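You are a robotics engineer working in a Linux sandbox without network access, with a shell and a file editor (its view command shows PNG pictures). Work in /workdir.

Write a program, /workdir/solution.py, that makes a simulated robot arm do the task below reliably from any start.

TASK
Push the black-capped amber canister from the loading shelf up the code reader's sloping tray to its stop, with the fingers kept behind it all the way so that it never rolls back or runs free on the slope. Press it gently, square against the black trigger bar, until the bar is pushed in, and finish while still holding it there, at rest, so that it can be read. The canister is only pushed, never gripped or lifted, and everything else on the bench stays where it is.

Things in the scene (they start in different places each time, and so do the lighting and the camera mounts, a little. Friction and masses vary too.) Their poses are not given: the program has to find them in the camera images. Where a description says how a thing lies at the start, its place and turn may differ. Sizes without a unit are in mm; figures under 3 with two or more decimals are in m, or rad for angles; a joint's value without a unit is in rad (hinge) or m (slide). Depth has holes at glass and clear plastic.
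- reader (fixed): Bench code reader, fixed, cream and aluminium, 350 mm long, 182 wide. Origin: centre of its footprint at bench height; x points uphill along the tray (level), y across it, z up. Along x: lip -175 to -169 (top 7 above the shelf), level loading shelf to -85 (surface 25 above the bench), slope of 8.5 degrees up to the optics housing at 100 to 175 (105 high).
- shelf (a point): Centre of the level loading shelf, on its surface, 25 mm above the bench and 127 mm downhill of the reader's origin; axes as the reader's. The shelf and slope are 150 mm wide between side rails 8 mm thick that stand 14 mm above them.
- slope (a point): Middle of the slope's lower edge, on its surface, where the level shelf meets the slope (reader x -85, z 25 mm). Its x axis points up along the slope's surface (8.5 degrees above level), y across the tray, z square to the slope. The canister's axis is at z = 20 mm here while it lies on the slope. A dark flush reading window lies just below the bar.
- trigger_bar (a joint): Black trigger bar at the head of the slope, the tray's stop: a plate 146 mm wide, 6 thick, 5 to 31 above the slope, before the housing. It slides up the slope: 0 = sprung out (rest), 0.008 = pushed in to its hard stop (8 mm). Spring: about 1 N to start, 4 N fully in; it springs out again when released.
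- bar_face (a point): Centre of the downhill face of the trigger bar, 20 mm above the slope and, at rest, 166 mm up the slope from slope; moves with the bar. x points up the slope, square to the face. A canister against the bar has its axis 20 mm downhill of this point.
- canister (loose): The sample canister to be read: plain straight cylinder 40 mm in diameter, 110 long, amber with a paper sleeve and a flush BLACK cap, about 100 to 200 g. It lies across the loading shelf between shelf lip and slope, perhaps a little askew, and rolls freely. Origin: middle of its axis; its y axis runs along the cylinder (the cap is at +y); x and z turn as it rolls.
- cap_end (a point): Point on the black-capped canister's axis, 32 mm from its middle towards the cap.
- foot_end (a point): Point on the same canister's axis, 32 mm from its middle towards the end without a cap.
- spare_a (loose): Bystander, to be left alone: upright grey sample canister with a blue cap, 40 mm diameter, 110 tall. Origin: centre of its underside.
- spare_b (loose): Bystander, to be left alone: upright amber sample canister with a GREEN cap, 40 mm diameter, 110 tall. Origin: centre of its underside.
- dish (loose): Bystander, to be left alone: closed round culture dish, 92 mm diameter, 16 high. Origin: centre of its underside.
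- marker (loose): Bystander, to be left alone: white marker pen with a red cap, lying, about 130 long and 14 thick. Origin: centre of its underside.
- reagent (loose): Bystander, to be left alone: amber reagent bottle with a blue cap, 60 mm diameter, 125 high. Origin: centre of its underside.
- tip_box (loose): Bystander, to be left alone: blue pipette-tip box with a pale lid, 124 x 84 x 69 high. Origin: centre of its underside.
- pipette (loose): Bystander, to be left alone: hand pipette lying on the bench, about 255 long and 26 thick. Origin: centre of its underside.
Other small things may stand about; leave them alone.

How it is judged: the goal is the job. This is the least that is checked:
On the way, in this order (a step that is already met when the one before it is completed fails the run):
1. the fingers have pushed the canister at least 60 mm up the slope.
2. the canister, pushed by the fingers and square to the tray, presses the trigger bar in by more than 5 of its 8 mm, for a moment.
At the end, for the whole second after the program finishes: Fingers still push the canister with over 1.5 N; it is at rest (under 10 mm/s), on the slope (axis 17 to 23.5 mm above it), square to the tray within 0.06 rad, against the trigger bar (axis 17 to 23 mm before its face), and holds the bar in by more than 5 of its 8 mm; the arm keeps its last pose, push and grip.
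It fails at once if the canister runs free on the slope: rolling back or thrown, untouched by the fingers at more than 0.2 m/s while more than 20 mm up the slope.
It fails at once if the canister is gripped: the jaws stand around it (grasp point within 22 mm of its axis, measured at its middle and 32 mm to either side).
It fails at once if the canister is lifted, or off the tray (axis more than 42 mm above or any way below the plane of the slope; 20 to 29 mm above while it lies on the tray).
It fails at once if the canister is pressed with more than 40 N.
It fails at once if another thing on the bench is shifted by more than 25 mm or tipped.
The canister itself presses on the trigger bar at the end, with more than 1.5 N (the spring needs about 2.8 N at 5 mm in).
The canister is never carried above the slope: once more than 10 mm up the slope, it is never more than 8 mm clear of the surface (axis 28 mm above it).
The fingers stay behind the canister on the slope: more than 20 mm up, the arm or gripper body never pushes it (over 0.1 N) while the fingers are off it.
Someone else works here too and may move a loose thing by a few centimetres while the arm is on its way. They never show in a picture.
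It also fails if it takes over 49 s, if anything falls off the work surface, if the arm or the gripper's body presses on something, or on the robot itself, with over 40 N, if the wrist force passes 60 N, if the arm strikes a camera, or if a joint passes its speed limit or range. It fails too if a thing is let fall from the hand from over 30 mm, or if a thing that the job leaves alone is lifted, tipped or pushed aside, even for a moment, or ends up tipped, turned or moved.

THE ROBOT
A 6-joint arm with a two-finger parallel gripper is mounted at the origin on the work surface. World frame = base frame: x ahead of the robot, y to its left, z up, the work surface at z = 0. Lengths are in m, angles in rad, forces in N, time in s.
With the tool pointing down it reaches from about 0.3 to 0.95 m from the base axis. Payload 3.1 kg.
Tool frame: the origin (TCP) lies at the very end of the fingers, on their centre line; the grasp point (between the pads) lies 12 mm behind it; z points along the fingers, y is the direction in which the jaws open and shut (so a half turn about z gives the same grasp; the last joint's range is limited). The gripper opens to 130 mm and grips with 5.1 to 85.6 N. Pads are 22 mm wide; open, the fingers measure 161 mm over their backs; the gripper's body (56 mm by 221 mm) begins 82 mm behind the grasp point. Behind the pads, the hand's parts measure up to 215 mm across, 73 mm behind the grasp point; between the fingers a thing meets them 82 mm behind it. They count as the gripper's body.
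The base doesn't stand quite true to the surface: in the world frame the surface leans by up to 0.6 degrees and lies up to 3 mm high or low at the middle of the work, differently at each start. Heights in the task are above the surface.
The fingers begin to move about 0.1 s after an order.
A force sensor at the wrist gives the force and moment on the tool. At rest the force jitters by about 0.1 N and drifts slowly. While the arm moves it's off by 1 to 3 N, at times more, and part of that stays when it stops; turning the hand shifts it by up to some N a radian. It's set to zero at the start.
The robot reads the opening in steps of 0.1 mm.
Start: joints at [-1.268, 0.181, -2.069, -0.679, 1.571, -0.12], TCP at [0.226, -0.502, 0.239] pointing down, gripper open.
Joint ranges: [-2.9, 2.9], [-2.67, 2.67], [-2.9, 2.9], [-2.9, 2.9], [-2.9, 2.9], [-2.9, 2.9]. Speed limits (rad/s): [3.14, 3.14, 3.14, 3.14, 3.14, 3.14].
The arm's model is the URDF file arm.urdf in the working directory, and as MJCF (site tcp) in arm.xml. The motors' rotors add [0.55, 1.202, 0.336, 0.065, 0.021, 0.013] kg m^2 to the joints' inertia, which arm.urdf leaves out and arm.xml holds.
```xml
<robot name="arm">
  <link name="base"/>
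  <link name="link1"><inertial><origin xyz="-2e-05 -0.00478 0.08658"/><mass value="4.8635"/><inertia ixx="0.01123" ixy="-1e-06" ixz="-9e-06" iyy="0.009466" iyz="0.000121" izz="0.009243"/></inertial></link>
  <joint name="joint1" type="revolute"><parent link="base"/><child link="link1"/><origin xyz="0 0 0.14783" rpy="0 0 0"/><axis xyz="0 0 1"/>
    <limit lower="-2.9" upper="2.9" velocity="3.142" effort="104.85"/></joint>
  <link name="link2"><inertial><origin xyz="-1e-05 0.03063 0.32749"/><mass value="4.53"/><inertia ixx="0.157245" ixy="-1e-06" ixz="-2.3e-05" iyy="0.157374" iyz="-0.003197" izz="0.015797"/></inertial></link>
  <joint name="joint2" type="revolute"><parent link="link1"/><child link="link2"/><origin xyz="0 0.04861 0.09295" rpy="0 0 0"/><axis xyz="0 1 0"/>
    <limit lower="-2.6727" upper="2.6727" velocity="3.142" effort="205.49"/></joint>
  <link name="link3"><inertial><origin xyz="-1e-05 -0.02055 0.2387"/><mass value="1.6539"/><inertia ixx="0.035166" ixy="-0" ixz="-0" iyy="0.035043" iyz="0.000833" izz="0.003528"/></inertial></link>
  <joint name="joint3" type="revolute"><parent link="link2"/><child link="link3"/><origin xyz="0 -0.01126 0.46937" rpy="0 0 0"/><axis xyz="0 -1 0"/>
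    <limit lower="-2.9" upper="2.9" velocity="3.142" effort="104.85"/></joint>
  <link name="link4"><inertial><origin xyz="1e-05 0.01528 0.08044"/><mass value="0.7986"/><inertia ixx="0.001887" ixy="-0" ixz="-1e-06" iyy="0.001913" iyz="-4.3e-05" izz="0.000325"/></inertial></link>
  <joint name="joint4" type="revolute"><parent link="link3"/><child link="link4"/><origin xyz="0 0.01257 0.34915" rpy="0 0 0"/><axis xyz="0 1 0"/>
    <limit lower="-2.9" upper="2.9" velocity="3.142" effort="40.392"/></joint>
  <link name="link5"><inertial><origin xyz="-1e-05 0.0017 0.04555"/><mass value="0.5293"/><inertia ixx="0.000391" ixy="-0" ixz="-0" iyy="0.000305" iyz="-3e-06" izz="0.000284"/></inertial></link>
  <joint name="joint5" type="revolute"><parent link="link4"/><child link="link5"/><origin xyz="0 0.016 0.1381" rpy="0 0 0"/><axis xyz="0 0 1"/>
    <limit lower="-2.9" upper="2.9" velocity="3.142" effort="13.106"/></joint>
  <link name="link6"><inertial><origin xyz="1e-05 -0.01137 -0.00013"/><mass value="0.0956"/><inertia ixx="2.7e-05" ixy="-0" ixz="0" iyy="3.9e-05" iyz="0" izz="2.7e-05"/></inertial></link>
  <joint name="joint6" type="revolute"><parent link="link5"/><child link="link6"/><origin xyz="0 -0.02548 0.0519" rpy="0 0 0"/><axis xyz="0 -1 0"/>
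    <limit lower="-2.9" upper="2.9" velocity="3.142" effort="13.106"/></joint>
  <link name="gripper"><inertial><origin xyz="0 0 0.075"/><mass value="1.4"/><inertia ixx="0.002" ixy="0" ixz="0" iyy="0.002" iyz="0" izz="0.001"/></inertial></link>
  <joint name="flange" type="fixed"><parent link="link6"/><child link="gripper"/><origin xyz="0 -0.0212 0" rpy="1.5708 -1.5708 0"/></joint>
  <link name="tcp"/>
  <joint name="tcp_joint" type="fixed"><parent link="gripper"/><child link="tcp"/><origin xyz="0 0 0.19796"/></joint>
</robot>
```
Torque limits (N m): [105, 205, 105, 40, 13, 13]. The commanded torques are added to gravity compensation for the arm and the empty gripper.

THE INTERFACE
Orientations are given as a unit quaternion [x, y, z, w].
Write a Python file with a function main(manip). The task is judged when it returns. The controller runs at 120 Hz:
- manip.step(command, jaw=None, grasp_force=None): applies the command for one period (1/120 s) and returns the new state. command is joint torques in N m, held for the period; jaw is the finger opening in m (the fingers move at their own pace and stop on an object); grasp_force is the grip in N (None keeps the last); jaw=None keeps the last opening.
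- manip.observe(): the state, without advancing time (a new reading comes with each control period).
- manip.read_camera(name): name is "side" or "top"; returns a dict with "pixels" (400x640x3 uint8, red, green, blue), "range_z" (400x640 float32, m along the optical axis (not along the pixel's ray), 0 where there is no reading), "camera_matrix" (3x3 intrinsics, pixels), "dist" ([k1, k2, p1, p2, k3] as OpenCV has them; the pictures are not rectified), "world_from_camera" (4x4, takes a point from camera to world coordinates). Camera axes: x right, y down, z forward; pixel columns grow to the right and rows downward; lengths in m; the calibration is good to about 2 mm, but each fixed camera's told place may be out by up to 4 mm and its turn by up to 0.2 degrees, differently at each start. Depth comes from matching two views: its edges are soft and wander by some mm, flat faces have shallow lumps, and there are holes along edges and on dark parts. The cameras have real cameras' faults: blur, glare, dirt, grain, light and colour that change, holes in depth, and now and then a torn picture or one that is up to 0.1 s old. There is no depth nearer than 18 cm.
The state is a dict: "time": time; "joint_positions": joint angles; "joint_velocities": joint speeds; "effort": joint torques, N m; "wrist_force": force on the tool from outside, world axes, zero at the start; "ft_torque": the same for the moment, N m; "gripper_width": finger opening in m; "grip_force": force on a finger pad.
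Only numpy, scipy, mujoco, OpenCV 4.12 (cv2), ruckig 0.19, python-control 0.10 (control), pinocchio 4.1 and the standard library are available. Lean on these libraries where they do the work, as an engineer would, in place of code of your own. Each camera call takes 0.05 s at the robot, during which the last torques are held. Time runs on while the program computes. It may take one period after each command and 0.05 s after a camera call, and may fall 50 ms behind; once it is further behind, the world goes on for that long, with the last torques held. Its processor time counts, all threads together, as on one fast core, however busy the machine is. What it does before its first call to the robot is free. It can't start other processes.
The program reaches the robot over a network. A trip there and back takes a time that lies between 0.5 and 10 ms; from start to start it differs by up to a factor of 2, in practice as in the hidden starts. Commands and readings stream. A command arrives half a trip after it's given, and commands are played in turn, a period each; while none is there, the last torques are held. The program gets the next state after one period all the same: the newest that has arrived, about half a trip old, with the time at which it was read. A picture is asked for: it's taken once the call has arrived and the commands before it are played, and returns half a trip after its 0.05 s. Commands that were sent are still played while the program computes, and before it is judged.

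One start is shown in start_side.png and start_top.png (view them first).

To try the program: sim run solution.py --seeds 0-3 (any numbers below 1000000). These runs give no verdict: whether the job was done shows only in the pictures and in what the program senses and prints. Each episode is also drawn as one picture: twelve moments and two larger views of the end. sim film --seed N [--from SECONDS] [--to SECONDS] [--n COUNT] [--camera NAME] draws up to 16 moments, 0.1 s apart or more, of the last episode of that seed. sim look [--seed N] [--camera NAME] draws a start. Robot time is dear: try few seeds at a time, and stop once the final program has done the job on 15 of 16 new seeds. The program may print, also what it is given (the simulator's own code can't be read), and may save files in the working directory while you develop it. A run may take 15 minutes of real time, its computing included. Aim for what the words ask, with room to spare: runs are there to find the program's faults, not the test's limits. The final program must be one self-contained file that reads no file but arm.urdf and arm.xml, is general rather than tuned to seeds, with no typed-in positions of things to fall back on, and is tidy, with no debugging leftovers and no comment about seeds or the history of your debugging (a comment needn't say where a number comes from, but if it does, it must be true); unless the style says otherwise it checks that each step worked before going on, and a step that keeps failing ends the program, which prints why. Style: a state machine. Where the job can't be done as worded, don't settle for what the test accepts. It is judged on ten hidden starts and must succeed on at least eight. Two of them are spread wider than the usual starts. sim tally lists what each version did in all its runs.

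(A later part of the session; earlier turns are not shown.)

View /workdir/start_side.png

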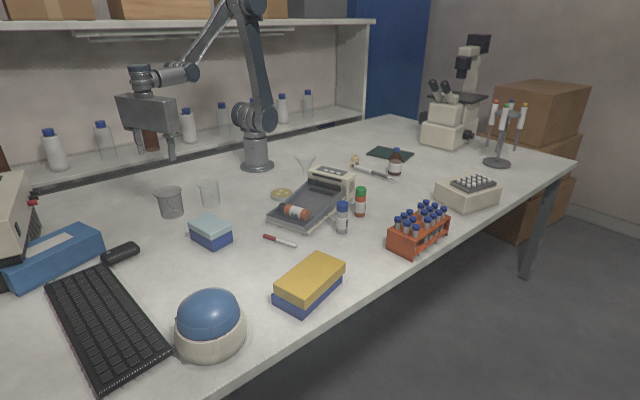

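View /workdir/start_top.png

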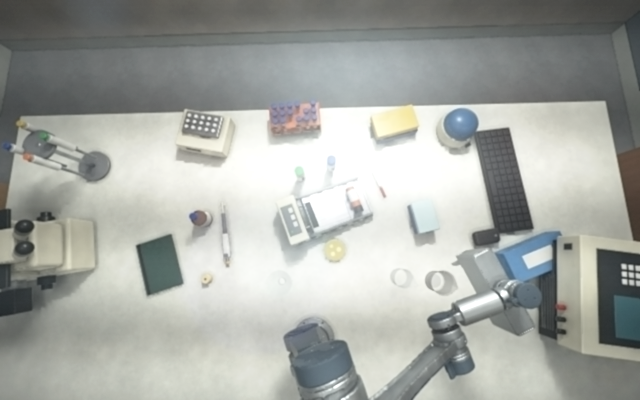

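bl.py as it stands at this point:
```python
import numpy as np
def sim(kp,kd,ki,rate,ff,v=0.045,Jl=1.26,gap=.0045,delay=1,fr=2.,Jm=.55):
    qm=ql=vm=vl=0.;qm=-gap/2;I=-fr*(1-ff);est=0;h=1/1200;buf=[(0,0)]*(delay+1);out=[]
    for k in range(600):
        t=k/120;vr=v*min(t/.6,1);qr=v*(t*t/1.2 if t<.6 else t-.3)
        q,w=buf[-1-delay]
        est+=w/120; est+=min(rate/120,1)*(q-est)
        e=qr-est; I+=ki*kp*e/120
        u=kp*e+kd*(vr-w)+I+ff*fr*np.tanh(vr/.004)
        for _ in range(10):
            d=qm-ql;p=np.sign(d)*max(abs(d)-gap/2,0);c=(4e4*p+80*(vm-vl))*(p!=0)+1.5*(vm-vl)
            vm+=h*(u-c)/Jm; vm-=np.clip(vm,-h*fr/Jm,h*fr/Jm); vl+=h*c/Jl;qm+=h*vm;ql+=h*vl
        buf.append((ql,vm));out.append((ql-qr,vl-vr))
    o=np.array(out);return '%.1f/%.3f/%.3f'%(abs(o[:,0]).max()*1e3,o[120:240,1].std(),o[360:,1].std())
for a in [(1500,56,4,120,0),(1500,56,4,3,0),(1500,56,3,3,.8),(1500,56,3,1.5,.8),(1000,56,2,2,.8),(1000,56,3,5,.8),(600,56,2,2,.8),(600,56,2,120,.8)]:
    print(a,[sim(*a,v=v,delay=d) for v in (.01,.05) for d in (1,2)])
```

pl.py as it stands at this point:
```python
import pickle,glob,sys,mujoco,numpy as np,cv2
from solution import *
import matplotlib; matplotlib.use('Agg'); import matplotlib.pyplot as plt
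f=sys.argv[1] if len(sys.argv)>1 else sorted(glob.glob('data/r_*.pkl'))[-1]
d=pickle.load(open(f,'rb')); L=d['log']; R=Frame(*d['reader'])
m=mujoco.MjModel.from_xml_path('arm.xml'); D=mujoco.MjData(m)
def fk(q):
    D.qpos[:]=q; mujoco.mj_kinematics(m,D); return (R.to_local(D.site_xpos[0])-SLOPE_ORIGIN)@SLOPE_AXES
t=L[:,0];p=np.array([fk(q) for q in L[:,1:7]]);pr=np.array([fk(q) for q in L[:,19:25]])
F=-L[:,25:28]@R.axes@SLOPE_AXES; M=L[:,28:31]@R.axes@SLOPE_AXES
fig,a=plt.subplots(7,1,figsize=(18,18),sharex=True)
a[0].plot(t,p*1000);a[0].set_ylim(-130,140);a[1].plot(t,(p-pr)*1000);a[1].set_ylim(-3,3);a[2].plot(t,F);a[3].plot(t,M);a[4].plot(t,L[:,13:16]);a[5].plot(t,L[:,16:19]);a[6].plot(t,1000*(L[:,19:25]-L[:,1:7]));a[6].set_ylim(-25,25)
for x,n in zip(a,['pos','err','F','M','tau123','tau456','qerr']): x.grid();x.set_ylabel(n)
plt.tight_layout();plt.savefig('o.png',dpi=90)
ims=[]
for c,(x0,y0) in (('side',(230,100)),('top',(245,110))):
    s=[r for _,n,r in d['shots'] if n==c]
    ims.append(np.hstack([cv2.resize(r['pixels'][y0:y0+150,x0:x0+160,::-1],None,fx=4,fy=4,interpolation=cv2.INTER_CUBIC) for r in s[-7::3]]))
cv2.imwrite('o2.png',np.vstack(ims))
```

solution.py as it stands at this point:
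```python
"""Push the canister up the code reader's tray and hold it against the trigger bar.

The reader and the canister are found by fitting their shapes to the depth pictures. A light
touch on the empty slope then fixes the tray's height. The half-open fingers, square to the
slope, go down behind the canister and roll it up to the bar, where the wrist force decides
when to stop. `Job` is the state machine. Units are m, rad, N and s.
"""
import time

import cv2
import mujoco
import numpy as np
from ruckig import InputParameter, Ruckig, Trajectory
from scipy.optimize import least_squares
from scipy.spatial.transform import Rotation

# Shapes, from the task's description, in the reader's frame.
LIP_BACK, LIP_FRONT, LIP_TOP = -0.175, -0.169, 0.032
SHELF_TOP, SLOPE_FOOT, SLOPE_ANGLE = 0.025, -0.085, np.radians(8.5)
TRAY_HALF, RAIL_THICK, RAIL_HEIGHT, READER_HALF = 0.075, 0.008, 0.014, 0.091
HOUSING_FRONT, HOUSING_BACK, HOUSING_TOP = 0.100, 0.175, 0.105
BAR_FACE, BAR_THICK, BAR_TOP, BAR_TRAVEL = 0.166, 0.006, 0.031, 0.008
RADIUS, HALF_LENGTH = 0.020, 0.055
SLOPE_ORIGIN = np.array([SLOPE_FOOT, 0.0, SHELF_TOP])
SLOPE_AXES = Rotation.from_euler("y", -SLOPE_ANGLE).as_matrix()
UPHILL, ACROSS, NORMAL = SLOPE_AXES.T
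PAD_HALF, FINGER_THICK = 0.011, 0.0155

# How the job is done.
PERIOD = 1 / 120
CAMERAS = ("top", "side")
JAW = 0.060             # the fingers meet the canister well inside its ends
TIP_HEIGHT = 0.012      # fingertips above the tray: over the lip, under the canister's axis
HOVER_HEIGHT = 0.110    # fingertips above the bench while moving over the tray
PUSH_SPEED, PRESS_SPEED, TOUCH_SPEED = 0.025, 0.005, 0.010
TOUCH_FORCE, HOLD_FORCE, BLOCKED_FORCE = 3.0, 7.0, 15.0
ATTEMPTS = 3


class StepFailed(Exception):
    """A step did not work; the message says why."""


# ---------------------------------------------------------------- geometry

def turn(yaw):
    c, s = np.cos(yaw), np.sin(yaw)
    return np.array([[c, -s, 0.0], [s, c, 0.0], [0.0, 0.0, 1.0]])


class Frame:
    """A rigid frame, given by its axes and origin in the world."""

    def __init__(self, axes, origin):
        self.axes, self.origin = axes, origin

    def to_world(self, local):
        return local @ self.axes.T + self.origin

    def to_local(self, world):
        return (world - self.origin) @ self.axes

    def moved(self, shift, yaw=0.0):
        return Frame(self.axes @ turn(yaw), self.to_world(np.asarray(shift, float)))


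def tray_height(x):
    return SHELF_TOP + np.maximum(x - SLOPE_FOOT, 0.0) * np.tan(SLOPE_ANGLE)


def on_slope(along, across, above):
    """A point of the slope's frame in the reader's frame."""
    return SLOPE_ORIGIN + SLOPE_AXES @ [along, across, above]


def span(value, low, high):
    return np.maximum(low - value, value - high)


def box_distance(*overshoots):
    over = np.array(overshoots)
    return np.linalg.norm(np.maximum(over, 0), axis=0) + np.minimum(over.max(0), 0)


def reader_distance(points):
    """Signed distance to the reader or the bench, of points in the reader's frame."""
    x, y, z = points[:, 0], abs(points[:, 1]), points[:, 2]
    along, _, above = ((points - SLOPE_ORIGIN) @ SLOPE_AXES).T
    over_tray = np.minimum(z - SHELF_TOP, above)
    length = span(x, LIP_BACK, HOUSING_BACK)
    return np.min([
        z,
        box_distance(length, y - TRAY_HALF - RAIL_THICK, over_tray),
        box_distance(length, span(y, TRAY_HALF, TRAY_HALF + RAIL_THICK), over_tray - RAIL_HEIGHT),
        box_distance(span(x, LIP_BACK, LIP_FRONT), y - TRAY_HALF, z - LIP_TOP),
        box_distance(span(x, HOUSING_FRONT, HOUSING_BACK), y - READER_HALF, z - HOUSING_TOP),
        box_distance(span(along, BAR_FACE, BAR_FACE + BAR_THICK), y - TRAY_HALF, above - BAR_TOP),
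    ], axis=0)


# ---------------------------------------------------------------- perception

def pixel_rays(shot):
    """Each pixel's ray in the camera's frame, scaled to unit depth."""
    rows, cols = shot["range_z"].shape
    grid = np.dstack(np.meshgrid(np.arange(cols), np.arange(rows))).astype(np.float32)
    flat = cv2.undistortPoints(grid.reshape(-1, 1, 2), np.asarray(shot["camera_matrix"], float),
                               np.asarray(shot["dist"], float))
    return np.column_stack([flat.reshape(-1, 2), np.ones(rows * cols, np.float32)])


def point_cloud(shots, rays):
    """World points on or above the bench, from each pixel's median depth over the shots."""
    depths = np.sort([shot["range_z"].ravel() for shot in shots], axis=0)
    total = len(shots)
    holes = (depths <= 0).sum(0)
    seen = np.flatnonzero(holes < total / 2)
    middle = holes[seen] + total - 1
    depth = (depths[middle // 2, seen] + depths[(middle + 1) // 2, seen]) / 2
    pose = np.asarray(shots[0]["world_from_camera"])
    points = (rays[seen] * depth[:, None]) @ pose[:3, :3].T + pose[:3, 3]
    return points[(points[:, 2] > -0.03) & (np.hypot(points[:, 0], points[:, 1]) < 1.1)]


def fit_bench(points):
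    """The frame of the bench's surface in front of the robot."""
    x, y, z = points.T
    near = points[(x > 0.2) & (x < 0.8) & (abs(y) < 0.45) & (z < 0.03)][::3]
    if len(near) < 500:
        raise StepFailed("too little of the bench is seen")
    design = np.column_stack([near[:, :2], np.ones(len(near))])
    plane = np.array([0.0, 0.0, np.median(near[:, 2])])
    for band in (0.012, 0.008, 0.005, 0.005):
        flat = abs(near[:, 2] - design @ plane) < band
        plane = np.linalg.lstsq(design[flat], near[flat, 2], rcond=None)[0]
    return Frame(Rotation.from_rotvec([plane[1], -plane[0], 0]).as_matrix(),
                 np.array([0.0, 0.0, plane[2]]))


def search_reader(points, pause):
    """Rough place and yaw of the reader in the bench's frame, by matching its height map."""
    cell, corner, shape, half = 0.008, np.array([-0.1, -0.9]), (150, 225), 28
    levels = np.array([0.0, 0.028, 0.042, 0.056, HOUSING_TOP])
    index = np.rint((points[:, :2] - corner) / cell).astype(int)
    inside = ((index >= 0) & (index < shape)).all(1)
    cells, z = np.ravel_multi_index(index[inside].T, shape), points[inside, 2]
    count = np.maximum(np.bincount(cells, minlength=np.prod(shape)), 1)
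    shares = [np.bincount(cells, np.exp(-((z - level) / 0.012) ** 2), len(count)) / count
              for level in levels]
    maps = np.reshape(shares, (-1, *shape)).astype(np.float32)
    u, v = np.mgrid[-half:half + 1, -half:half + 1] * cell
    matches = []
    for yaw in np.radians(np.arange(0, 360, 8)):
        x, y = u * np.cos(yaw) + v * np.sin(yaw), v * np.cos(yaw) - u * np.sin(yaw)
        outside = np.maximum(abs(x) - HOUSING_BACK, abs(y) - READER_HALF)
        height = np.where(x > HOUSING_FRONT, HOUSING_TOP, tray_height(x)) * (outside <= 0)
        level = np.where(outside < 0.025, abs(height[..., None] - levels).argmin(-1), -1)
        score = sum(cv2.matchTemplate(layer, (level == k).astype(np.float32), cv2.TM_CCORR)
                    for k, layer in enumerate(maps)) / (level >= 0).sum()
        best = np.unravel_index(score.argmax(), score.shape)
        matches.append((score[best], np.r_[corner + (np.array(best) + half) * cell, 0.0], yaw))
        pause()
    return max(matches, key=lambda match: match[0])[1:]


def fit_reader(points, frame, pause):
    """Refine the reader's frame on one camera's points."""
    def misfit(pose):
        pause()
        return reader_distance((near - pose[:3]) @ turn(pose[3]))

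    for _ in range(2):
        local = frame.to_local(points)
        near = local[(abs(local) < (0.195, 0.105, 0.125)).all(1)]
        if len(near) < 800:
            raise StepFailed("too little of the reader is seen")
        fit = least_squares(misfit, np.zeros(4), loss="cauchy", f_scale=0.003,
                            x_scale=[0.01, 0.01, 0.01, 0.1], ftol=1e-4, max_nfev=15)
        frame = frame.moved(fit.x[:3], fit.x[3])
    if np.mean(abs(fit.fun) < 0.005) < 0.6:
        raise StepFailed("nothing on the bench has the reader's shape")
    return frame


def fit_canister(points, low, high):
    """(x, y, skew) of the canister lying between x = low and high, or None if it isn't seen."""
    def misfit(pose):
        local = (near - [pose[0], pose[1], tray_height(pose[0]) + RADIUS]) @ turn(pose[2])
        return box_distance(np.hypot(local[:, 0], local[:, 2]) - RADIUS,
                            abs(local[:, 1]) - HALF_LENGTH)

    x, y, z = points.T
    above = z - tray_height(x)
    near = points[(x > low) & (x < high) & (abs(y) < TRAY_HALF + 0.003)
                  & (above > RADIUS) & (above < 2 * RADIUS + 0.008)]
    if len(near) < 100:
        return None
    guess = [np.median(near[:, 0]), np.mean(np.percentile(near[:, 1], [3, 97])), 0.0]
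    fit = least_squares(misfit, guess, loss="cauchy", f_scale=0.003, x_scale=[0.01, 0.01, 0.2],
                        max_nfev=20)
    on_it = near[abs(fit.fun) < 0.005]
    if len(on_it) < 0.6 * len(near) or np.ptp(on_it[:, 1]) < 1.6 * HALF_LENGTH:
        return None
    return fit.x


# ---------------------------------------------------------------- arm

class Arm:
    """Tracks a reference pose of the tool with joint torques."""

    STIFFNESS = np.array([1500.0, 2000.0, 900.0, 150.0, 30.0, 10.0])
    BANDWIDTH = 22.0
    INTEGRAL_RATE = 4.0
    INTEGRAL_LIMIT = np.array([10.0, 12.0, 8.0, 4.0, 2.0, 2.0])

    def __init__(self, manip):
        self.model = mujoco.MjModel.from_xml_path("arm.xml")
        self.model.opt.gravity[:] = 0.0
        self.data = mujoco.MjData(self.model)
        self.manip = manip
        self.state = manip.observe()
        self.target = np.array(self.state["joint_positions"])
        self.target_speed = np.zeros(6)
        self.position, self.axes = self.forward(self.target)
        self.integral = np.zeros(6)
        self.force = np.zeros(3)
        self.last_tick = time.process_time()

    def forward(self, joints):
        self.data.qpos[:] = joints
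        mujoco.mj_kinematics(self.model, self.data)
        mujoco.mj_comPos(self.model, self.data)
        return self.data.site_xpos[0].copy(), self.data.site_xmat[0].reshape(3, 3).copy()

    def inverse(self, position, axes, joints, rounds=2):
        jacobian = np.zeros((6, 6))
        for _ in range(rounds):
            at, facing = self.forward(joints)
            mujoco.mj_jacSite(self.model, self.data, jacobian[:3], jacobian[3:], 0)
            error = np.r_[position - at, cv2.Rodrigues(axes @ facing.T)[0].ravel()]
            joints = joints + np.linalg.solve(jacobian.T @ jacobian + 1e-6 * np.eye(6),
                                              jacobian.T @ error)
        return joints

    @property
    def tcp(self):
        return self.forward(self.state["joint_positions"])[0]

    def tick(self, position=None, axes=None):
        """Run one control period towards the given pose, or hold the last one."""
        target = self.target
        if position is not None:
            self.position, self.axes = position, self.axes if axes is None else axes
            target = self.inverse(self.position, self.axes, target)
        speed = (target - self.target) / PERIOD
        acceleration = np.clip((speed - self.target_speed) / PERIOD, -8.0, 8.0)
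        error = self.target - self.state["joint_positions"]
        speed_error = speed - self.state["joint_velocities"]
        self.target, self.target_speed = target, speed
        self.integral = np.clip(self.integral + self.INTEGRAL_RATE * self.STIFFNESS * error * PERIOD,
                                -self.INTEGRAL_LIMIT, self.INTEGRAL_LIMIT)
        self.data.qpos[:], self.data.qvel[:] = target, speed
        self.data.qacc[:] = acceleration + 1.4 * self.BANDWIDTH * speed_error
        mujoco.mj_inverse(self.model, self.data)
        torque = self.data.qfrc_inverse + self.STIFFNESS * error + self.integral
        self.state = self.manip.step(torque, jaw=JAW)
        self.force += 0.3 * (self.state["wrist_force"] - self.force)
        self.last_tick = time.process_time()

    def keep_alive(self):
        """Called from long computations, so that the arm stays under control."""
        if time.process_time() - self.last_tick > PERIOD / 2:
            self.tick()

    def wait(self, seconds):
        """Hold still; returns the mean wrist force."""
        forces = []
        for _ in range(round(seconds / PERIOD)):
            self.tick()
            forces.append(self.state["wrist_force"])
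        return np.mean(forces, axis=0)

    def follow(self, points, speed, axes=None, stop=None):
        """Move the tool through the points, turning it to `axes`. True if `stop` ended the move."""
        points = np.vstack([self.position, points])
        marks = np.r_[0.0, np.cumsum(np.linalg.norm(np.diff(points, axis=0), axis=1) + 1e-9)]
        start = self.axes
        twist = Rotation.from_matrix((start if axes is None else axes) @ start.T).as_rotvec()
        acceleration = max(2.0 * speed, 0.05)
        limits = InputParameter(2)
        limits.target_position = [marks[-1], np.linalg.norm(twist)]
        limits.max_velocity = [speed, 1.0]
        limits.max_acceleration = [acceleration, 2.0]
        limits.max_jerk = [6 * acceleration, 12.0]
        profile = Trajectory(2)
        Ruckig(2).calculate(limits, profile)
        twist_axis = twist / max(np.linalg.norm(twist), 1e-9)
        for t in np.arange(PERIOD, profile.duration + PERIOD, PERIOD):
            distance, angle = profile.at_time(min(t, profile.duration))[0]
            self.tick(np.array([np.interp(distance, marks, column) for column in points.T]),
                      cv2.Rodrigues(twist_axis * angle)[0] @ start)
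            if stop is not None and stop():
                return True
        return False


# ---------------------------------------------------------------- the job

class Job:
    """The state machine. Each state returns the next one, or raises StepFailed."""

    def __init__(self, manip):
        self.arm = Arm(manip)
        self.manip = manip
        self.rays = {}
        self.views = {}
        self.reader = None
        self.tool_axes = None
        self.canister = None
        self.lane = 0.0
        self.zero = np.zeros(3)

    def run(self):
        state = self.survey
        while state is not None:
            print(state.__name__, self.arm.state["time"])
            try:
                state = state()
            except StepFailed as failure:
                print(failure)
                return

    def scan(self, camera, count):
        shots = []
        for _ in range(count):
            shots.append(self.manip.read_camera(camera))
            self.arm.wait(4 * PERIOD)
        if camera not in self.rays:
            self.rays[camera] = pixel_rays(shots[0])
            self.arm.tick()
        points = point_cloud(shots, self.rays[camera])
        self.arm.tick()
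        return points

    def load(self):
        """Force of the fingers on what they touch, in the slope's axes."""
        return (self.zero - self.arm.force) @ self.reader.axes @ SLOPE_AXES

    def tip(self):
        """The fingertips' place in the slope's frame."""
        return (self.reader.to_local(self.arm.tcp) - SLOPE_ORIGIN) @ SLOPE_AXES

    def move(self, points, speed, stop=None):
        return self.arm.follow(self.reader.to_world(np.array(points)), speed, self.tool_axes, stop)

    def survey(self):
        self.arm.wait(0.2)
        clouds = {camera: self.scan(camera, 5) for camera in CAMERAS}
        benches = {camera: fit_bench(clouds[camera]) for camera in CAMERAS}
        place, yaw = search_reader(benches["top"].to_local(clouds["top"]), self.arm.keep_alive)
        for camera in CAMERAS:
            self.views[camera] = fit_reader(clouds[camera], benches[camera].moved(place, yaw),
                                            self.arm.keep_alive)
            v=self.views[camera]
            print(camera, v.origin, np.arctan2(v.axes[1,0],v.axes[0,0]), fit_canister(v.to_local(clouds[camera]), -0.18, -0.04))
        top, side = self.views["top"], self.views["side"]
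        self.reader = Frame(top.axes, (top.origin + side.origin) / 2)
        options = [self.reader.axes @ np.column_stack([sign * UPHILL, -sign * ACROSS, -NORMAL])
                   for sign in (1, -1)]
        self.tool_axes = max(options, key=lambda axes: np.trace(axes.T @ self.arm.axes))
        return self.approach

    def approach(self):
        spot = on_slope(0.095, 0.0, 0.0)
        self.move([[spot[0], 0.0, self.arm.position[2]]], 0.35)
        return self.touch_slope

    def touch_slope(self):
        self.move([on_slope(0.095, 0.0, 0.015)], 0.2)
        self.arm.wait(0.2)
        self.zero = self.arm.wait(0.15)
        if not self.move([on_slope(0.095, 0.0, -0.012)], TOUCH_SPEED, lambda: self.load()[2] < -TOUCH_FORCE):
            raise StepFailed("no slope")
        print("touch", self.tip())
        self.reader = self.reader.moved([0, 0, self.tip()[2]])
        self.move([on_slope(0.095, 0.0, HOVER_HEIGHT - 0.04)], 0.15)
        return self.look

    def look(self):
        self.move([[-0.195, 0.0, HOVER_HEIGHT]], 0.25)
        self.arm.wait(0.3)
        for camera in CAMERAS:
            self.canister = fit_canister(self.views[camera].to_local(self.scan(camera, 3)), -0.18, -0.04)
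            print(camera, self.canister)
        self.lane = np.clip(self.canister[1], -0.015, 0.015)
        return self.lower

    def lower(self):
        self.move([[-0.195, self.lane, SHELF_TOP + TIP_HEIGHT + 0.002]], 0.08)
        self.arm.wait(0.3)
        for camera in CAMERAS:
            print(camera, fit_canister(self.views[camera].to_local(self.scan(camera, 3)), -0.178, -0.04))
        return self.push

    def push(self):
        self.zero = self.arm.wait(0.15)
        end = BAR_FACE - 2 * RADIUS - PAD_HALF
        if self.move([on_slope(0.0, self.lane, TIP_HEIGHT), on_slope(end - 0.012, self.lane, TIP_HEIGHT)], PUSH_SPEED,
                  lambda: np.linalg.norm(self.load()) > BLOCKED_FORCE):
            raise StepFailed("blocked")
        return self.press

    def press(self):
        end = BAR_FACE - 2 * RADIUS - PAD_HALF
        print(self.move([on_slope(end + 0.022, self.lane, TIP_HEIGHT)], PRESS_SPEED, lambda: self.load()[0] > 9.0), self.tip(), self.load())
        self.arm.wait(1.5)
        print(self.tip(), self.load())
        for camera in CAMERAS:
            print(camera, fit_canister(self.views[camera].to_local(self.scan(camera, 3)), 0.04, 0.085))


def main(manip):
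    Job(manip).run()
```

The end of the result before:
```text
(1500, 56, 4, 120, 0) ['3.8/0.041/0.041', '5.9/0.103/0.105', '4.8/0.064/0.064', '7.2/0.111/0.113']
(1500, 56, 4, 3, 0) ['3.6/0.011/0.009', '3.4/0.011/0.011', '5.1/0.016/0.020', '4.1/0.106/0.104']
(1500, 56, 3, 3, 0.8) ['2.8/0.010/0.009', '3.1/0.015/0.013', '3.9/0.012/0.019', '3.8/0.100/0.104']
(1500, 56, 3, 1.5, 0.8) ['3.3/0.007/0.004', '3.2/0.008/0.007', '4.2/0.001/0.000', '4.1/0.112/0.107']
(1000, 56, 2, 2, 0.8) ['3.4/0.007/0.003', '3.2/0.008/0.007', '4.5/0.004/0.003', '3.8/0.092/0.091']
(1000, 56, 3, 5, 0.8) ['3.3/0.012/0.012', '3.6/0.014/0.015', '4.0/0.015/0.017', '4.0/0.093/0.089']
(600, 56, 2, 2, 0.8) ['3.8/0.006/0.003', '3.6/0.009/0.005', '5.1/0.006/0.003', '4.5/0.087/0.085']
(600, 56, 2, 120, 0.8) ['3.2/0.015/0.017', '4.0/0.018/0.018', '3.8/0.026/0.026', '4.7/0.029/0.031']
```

```bash
cd /workdir; sed -i '/^for a in/,$d' bl.py; cat >> bl.py <<'E'
for a in [(1000,40,2,1.5,.8),(700,35,2,1.5,.8),(700,35,1.5,1,.8),(500,30,1.5,1,.8),(500,35,1.5,1.5,.8),(400,35,1.5,1,.8),(300,35,1.5,2,.8)]:
    print(a,[sim(*a,v=v,delay=d) for v in (.01,.05) for d in (1,2)], sim(*a,v=.05,delay=2,Jl=2),sim(*a,v=.05,delay=2,fr=3))
E
python3 bl.py
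```

```text
(1000, 40, 2, 1.5, 0.8) ['3.5/0.006/0.002', '3.4/0.009/0.008', '4.6/0.002/0.000', '4.0/0.006/0.008'] 4.8/0.015/0.022 4.6/0.007/0.007
(700, 35, 2, 1.5, 0.8) ['3.8/0.006/0.001', '3.6/0.007/0.004', '5.0/0.004/0.001', '4.8/0.008/0.005'] 5.1/0.015/0.012 5.3/0.010/0.010
(700, 35, 1.5, 1, 0.8) ['4.1/0.001/0.001', '4.1/0.003/0.001', '5.2/0.001/0.001', '5.0/0.004/0.004'] 5.3/0.010/0.007 5.5/0.004/0.001
(500, 30, 1.5, 1, 0.8) ['4.4/0.002/0.001', '4.3/0.003/0.001', '5.7/0.004/0.000', '5.5/0.004/0.001'] 5.9/0.007/0.004 6.2/0.003/0.001
(500, 35, 1.5, 1.5, 0.8) ['4.2/0.004/0.001', '4.1/0.006/0.002', '5.6/0.005/0.001', '5.4/0.005/0.009'] 5.8/0.008/0.005 6.1/0.006/0.011
(400, 35, 1.5, 1, 0.8) ['4.7/0.001/0.001', '4.6/0.002/0.001', '6.1/0.005/0.000', '5.9/0.005/0.000'] 6.3/0.004/0.002 6.7/0.005/0.000
(300, 35, 1.5, 2, 0.8) ['4.9/0.006/0.003', '4.8/0.007/0.004', '6.6/0.007/0.003', '6.4/0.006/0.003'] 6.8/0.007/0.006 7.5/0.006/0.003
```

```bash
cd /workdir; cat > edit.py <<'E'
s=open('solution.py').read()
i=s.index('# ---------------------------------------------------------------- arm')
head=s[:i]
a=head.index('# How the job is done.'); b=head.index('class StepFailed')
head=head[:a]+'''# How the job is done.
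PERIOD = 1 / 120
CAMERAS = ("top", "side")   # in order of trust
JAW = 0.060                 # the fingers meet the canister well inside its ends
MAX_LANE = 0.015            # sideways offset of the hand that keeps the fingers off the rails
TIP_HEIGHT = 0.012          # fingertips above the tray: below the canister's axis
LIP_CLEARANCE = 0.007
HOVER_HEIGHT = 0.110        # fingertips above the bench while moving over the tray
TRAVEL_HEIGHT = 0.240       # the same, while crossing the bench
START_X = LIP_BACK - PAD_HALF - 0.012   # behind the canister wherever it lies on the shelf
TOUCH_SPOT = 0.095          # an empty part of the slope, below the reading window
BAR_CONTACT = BAR_FACE - 2 * RADIUS - PAD_HALF   # fingertips' place as the canister meets the bar
PUSH_SPEED, PRESS_SPEED, TOUCH_SPEED = 0.030, 0.005, 0.006
TOUCH_FORCE, SPRING_FULL, BLOCKED_FORCE = 2.5, 4.0, 15.0
ATTEMPTS = 3


'''+head[b:]
head=head.replace('PAD_HALF, FINGER_THICK = 0.011, 0.0155','PAD_HALF = 0.011')
s=head+'''# ---------------------------------------------------------------- arm

class Arm:
    """Tracks a reference pose of the tool with joint torques."""

    STIFFNESS = np.array([800.0, 2000.0, 900.0, 150.0, 30.0, 10.0])
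    DAMPING = np.array([35.0, 80.0, 32.0, 5.0, 1.0, 0.45])
    FRICTION = np.array([1.5, 4.0, 2.2, 0.9, 0.2, 0.22])    # somewhat under the measured values
    INTEGRAL_RATE = np.array([1.5, 3.0, 3.0, 3.0, 2.0, 2.0])
    INTEGRAL_LIMIT = np.array([10.0, 12.0, 8.0, 4.0, 3.0, 1.0])
    PLAY = np.array([0.005, 0.0, 0.0, 0.0, 0.005, 0.0])     # gear play that gravity doesn't take up
    PLAY_DECAY = 1.0

    def __init__(self, manip):
        self.model = mujoco.MjModel.from_xml_path("arm.xml")
        self.model.opt.gravity[:] = 0.0
        self.data = mujoco.MjData(self.model)
        self.manip = manip
        self.state = manip.observe()
        self.target = np.array(self.state["joint_positions"])
        self.target_speed = np.zeros(6)
        self.position, self.axes = self.forward(self.target)
        self.lead = np.zeros(6)
        self.integral = np.zeros(6)
        self.integrating = True
        self.force = np.zeros(3)
        self.last_tick = time.process_time()

    def forward(self, joints):
        self.data.qpos[:] = joints
        mujoco.mj_kinematics(self.model, self.data)
        mujoco.mj_comPos(self.model, self.data)
        return self.data.site_xpos[0].copy(), self.data.site_xmat[0].reshape(3, 3).copy()

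    def inverse(self, position, axes, joints):
        jacobian = np.zeros((6, 6))
        for _ in range(2):
            at, facing = self.forward(joints)
            mujoco.mj_jacSite(self.model, self.data, jacobian[:3], jacobian[3:], 0)
            error = np.r_[position - at, Rotation.from_matrix(axes @ facing.T).as_rotvec()]
            joints = joints + np.linalg.solve(jacobian.T @ jacobian + 1e-6 * np.eye(6),
                                              jacobian.T @ error)
        return joints

    @property
    def tcp(self):
        return self.forward(self.state["joint_positions"])[0]

    def tick(self, pose=None):
        """Run one control period towards the pose (position, axes), or hold the last one."""
        target = self.target
        speed = acceleration = np.zeros(6)
        if pose is not None:
            target = self.inverse(*pose, self.target)
            speed = (target - self.target) / PERIOD
            acceleration = np.clip((speed - self.target_speed) / PERIOD, -6.0, 6.0)
            if (abs(target) > self.model.jnt_range[:, 1] - 0.05).any() or abs(speed).max() > 2.5:
                raise StepFailed("the move is beyond the arm's limits")
            self.position, self.axes = pose
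        error = self.target - self.state["joint_positions"] - self.lead
        self.target, self.target_speed = target, speed
        if self.integrating:
            self.integral += self.INTEGRAL_RATE * self.STIFFNESS * error * PERIOD
            self.integral = np.clip(self.integral, -self.INTEGRAL_LIMIT, self.INTEGRAL_LIMIT)
        self.data.qpos[:], self.data.qvel[:], self.data.qacc[:] = target, speed, acceleration
        mujoco.mj_inverse(self.model, self.data)
        torque = (self.data.qfrc_inverse + self.FRICTION * np.tanh(speed / 0.004)
                  + self.STIFFNESS * error + self.integral
                  + self.DAMPING * (speed - self.state["joint_velocities"]))
        self.sense(self.manip.step(torque, jaw=JAW))

    def sense(self, state):
        # Angles are read at the links but speeds at the motors. `lead` is how far a motor has
        # lately run ahead of its link; servoing the motor keeps the link from rattling in its play.
        elapsed = state["time"] - self.state["time"]
        turned = state["joint_positions"] - self.state["joint_positions"]
        lead = self.lead * np.exp(-self.PLAY_DECAY * elapsed) - turned
        lead += state["joint_velocities"] * min(elapsed, 2 * PERIOD)
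        self.lead = np.clip(lead, -self.PLAY, self.PLAY)
        self.force += 0.25 * (state["wrist_force"] - self.force)
        self.state = state
        self.last_tick = time.process_time()

    def keep_alive(self):
        """Called from long computations, so that the arm stays under control."""
        if time.process_time() - self.last_tick > PERIOD / 2:
            self.tick()

    def wait(self, seconds):
        """Hold still; returns the mean wrist force."""
        forces = []
        for _ in range(round(seconds / PERIOD)):
            self.tick()
            forces.append(self.state["wrist_force"])
        return np.mean(forces, axis=0)

    def follow(self, points, axes, speed, stop=None):
        """Move the tool through the points, turning it to `axes`. True if `stop` ended the move."""
        points = np.vstack([self.position, points])
        marks = np.r_[0.0, np.cumsum(np.linalg.norm(np.diff(points, axis=0), axis=1) + 1e-9)]
        start = self.axes
        twist = Rotation.from_matrix(axes @ start.T).as_rotvec()
        twist_angle = np.linalg.norm(twist) + 1e-9
        acceleration = max(2.0 * speed, 0.03)
        limits = InputParameter(2)
        limits.target_position = [marks[-1], twist_angle]
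        limits.max_velocity = [speed, 1.0]
        limits.max_acceleration = [acceleration, 2.0]
        limits.max_jerk = [5 * acceleration, 10.0]
        profile = Trajectory(2)
        Ruckig(2).calculate(limits, profile)
        for t in np.arange(PERIOD, profile.duration + PERIOD, PERIOD):
            distance, angle = profile.at_time(min(t, profile.duration))[0]
            position = np.array([np.interp(distance, marks, column) for column in points.T])
            turned = Rotation.from_rotvec(twist * angle / twist_angle).as_matrix()
            self.tick((position, turned @ start))
            if stop is not None and stop():
                self.target_speed = np.zeros(6)
                return True
        return False


# ---------------------------------------------------------------- the job

class Job:
    """The state machine. A state returns the next one, or raises StepFailed and is tried again."""

    def __init__(self, manip):
        self.manip = manip
        self.arm = Arm(manip)
        self.rays = {}              # per camera: the pixels' rays
        self.views = {}             # per camera: the reader's frame as that camera sees it
        self.reader = None          # the reader's frame as the arm uses it
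        self.tool_axes = None
        self.lane = 0.0             # the hand's place across the tray
        self.zero = np.zeros(3)     # the wrist force with the fingers free
        self.rolling_force = 0.0    # what it takes to roll the canister up the slope

    def run(self):
        state, failures = self.survey, Counter()
        while state is not None:
            try:
                state = state()
            except StepFailed as failure:
                name = state.__name__
                failures[name] += 1
                self.report(f"{name} failed: {failure}")
                self.arm.wait(0.2)
                if failures[name] == ATTEMPTS:
                    self.report(f"giving up: {name} keeps failing; the job is not done")
                    return

    # Helpers

    def report(self, message):
        print(f"[{self.arm.state['time']:5.1f} s] {message}")

    def scan(self, camera, count):
        shots = []
        for _ in range(count):
            shots.append(self.manip.read_camera(camera))
            self.arm.wait(4 * PERIOD)
        if camera not in self.rays:
            self.rays[camera] = pixel_rays(shots[0])
            self.arm.tick()
        points = point_cloud(shots, self.rays[camera])
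        self.arm.tick()
        return points

    def find_canister(self, low, high):
        """(x, y, skew) of the canister from the first camera that sees it whole, or None."""
        for camera, view in self.views.items():
            canister = fit_canister(view.to_local(self.scan(camera, 3)), low, high)
            if canister is not None:
                return canister
        return None

    def tip(self):
        """The fingertips' place in the slope's frame."""
        return (self.reader.to_local(self.arm.tcp) - SLOPE_ORIGIN) @ SLOPE_AXES

    def load(self, wrist_force=None):
        """Force of the fingers on what they touch, in the slope's axes."""
        wrist_force = self.arm.force if wrist_force is None else wrist_force
        return (self.zero - wrist_force) @ self.reader.axes @ SLOPE_AXES

    def move(self, points, speed, stop=None):
        """Move the fingertips through points of the reader's frame."""
        return self.arm.follow(self.reader.to_world(np.array(points)), self.tool_axes, speed, stop)

    def move_freely(self, point, speed, limit=8.0):
        """A move in which nothing should be touched; backs out if something is."""
        start, before = self.reader.to_local(self.arm.position), self.arm.wait(0.05)
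        if self.move([point], speed, lambda: np.linalg.norm(self.arm.force - before) > limit):
            self.move([start], speed)
            raise StepFailed("the hand met something on its way")

    def back_off(self, distance):
        """Let the canister down the slope a little, resting on the fingers."""
        along = self.tip()[0] - distance
        place = self.reader.to_local(self.arm.position) - distance * UPHILL
        place[2] = max(place[2], SHELF_TOP + TIP_HEIGHT) if along > 0 else self.reader.to_local(self.arm.position)[2]
        self.move([place], PUSH_SPEED / 2)

    # States

    def survey(self):
        """Find the reader, with the canister on its shelf."""
        self.arm.wait(0.2)
        clouds = {camera: self.scan(camera, 5) for camera in CAMERAS}
        benches = {camera: fit_bench(clouds[camera]) for camera in CAMERAS}
        levelled = np.vstack([benches[camera].to_local(clouds[camera]) for camera in CAMERAS])
        place, yaw = search_reader(levelled, self.arm.keep_alive)
        fits = {camera: fit_reader(clouds[camera], benches[camera].moved(place, yaw),
                                   self.arm.keep_alive) for camera in CAMERAS}
        self.views = {camera: frame for camera, frame in fits.items() if frame is not None}
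        if not self.views:
            raise StepFailed("nothing on the bench has the reader's shape")
        frames = list(self.views.values())
        self.reader = Frame(frames[0].axes, np.mean([frame.origin for frame in frames], axis=0))
        x, y, z = self.reader.to_local(clouds["top"]).T
        if np.sum((abs(x - START_X + 0.005) < 0.01) & (abs(y) < 0.06) & (z > 0.04)) > 20:
            raise StepFailed("something stands where the fingers must go down")
        options = [self.reader.axes @ np.column_stack([sign * UPHILL, -sign * ACROSS, -NORMAL])
                   for sign in (1, -1)]
        self.tool_axes = max(options, key=lambda axes: np.trace(axes.T @ self.arm.axes))
        self.report(f"reader at {self.reader.origin.round(3)}, seen by {', '.join(self.views)}")
        return self.approach

    def approach(self):
        """Cross the bench to above the slope."""
        goal = np.array([on_slope(TOUCH_SPOT, 0.0, 0.0)[0], 0.0, TRAVEL_HEIGHT])
        self.move([goal], 0.35)
        self.arm.wait(0.1)
        if np.linalg.norm(self.reader.to_local(self.arm.tcp) - goal) > 0.01:
            raise StepFailed("the hand did not arrive above the slope")
        if abs(self.arm.state["gripper_width"] - JAW) > 0.003:
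            raise StepFailed("the fingers are not at their opening")
        return self.touch_slope

    def touch_slope(self):
        """Feel for the slope, as the cameras give its height only to a few mm."""
        self.move_freely(on_slope(TOUCH_SPOT, 0.0, 0.012), 0.15)
        self.arm.wait(0.2)
        self.zero = self.arm.wait(0.15)
        touched = self.move([on_slope(TOUCH_SPOT, 0.0, -0.012)], TOUCH_SPEED,
                            lambda: self.load()[2] < -TOUCH_FORCE)
        offset = self.tip()[2]
        self.move([on_slope(TOUCH_SPOT, 0.0, HOVER_HEIGHT - tray_height(0.0))], 0.15)
        if not touched or abs(offset) > 0.009:
            raise StepFailed("the slope is not at the height at which it was seen")
        self.reader = self.reader.moved([0.0, 0.0, offset])
        self.report(f"slope felt {offset * 1000:+.1f} mm from where it was seen")
        return self.get_behind

    def get_behind(self):
        """Go down behind the shelf's lip."""
        self.move_freely([START_X, 0.0, HOVER_HEIGHT], 0.2)
        self.move_freely([START_X, 0.0, LIP_TOP + LIP_CLEARANCE], 0.06, limit=5.0)
        return self.line_up

    def line_up(self):
        """Find the canister at the last moment, as it may have been moved, and centre on it."""
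        self.arm.wait(0.3)
        canister = self.find_canister(LIP_BACK - 0.003, SLOPE_FOOT + 2 * RADIUS)
        if canister is None:
            raise StepFailed("no canister is seen on the shelf")
        x, y, skew = canister
        self.report(f"canister at x {x * 1000:.0f}, y {y * 1000:.0f} mm, {skew:+.2f} rad askew")
        self.lane = np.clip(y, -MAX_LANE, MAX_LANE)
        self.move_freely([START_X, self.lane, LIP_TOP + LIP_CLEARANCE], 0.04)
        self.arm.wait(0.15)
        self.zero = self.arm.wait(0.2)
        return self.push

    def push(self):
        """Roll the canister over the shelf and up the slope, to just short of the bar."""
        goal = on_slope(BAR_CONTACT - 0.018, self.lane, TIP_HEIGHT)
        foot = on_slope(0.0, self.lane, TIP_HEIGHT)
        forces = []

        def blocked():
            forces.append(self.load()[0])
            return np.linalg.norm(self.load()) > BLOCKED_FORCE

        if self.move([foot, goal] if self.tip()[0] < 0 else [goal], PUSH_SPEED, blocked):
            self.back_off(0.010)
            raise StepFailed("something blocks the way up the tray")
        self.rolling_force = np.median(forces[-round(1.5 / PERIOD):])
        self.report(f"pushed up the slope with {self.rolling_force:.1f} N")
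        return self.press

    def press(self):
        """Creep on until the bar has run through its travel and met its hard stop."""
        places, forces = [], []

        def stalled():
            """True once the force is past the spring's and climbs while the fingers stand."""
            places.append(self.tip()[0])
            forces.append(self.load()[0])
            if forces[-1] < self.rolling_force + SPRING_FULL + 0.5:
                return False
            recent = np.array(forces)[np.array(places) > places[-1] - 0.0004]
            return forces[-1] > min(np.mean(recent[:6]) + 1.5, BLOCKED_FORCE)

        goal = on_slope(BAR_CONTACT + BAR_TRAVEL + 0.020, self.lane, TIP_HEIGHT)
        stopped = self.move([goal], PRESS_SPEED, stalled)
        free = np.array(places)[np.array(forces) < self.rolling_force + 1.2]
        self.stop_place = places[-1]
        travel = self.stop_place - free.max(initial=places[0])
        miss = self.stop_place - BAR_CONTACT - BAR_TRAVEL
        if not stopped or abs(miss) > 0.012 or travel < 0.005:
            self.back_off(0.025)
            raise StepFailed(f"the bar's stop was not felt ({travel * 1000:.1f} mm of spring travel, "
                             f"ending {miss * 1000:+.1f} mm from the expected place)")
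        self.report(f"bar at its stop after {travel * 1000:.1f} mm of felt spring travel, "
                    f"{miss * 1000:+.1f} mm from the expected place")
        return self.hold

    def hold(self):
        """Keep the push steady, and check that the canister rests against the bar."""
        self.arm.integrating = False
        self.arm.wait(0.5)
        resting_x = on_slope(BAR_FACE + BAR_TRAVEL - RADIUS, 0.0, RADIUS)[0]
        canister = self.find_canister(resting_x - RADIUS + 0.003, resting_x + RADIUS - 0.003)
        force = self.load(self.arm.wait(0.5))[0]
        print(canister, resting_x, force, self.tip(), self.stop_place)
        return None


def main(manip):
    Job(manip).run()
'''
s=s.replace('import time\n','import time\nfrom collections import Counter\n')
s=s.replace('''"""Refine the reader's frame on one camera's points."""''','''"""The reader's frame refined on one camera's points, or None if they don't show it."""''')
s=s.replace('''            raise StepFailed("too little of the reader is seen")''','''            return None''')
s=s.replace('''    if np.mean(abs(fit.fun) < 0.005) < 0.6:
        raise StepFailed("nothing on the bench has the reader's shape")
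    return frame
''','''    return frame if np.mean(abs(fit.fun) < 0.005) > 0.6 else None
''')
open('solution.py','w').write(s)
E
python3 edit.py; cat solution.py tail.py > dev.py; sim run dev.py --seeds 1; python3 pl.py
```

View /workdir/o.png

```text
seed 1: ran (30.83 s, 1.01 s of it while the program computed)
  peaks (forces smoothed over 0.04 s; joint_speed as a share of its limit): {'wrist_N': 6.09, 'joint_speed': 0.25}
  printed:
    [  1.8 s] reader at [ 0.543  0.005 -0.002], seen by top, side
    [  9.7 s] slope felt +2.4 mm from where it was seen
    [ 14.3 s] canister at x -130, y -2 mm, +0.04 rad askew
    [ 22.9 s] pushed up the slope with 1.0 N
    [ 27.8 s] bar at its stop after 7.7 mm of felt spring travel, -4.1 mm from the expected place
    [ 0.0669 -0.0014 -0.0871] 0.06435225473514301 5.749168266808113 [ 0.1189 -0.0023  0.0123] 0.1188913675738928
    data/r_1799222100635.pkl
seed 1 drawn, picture: /workdir/pics/film_6_1.png
1 run
```

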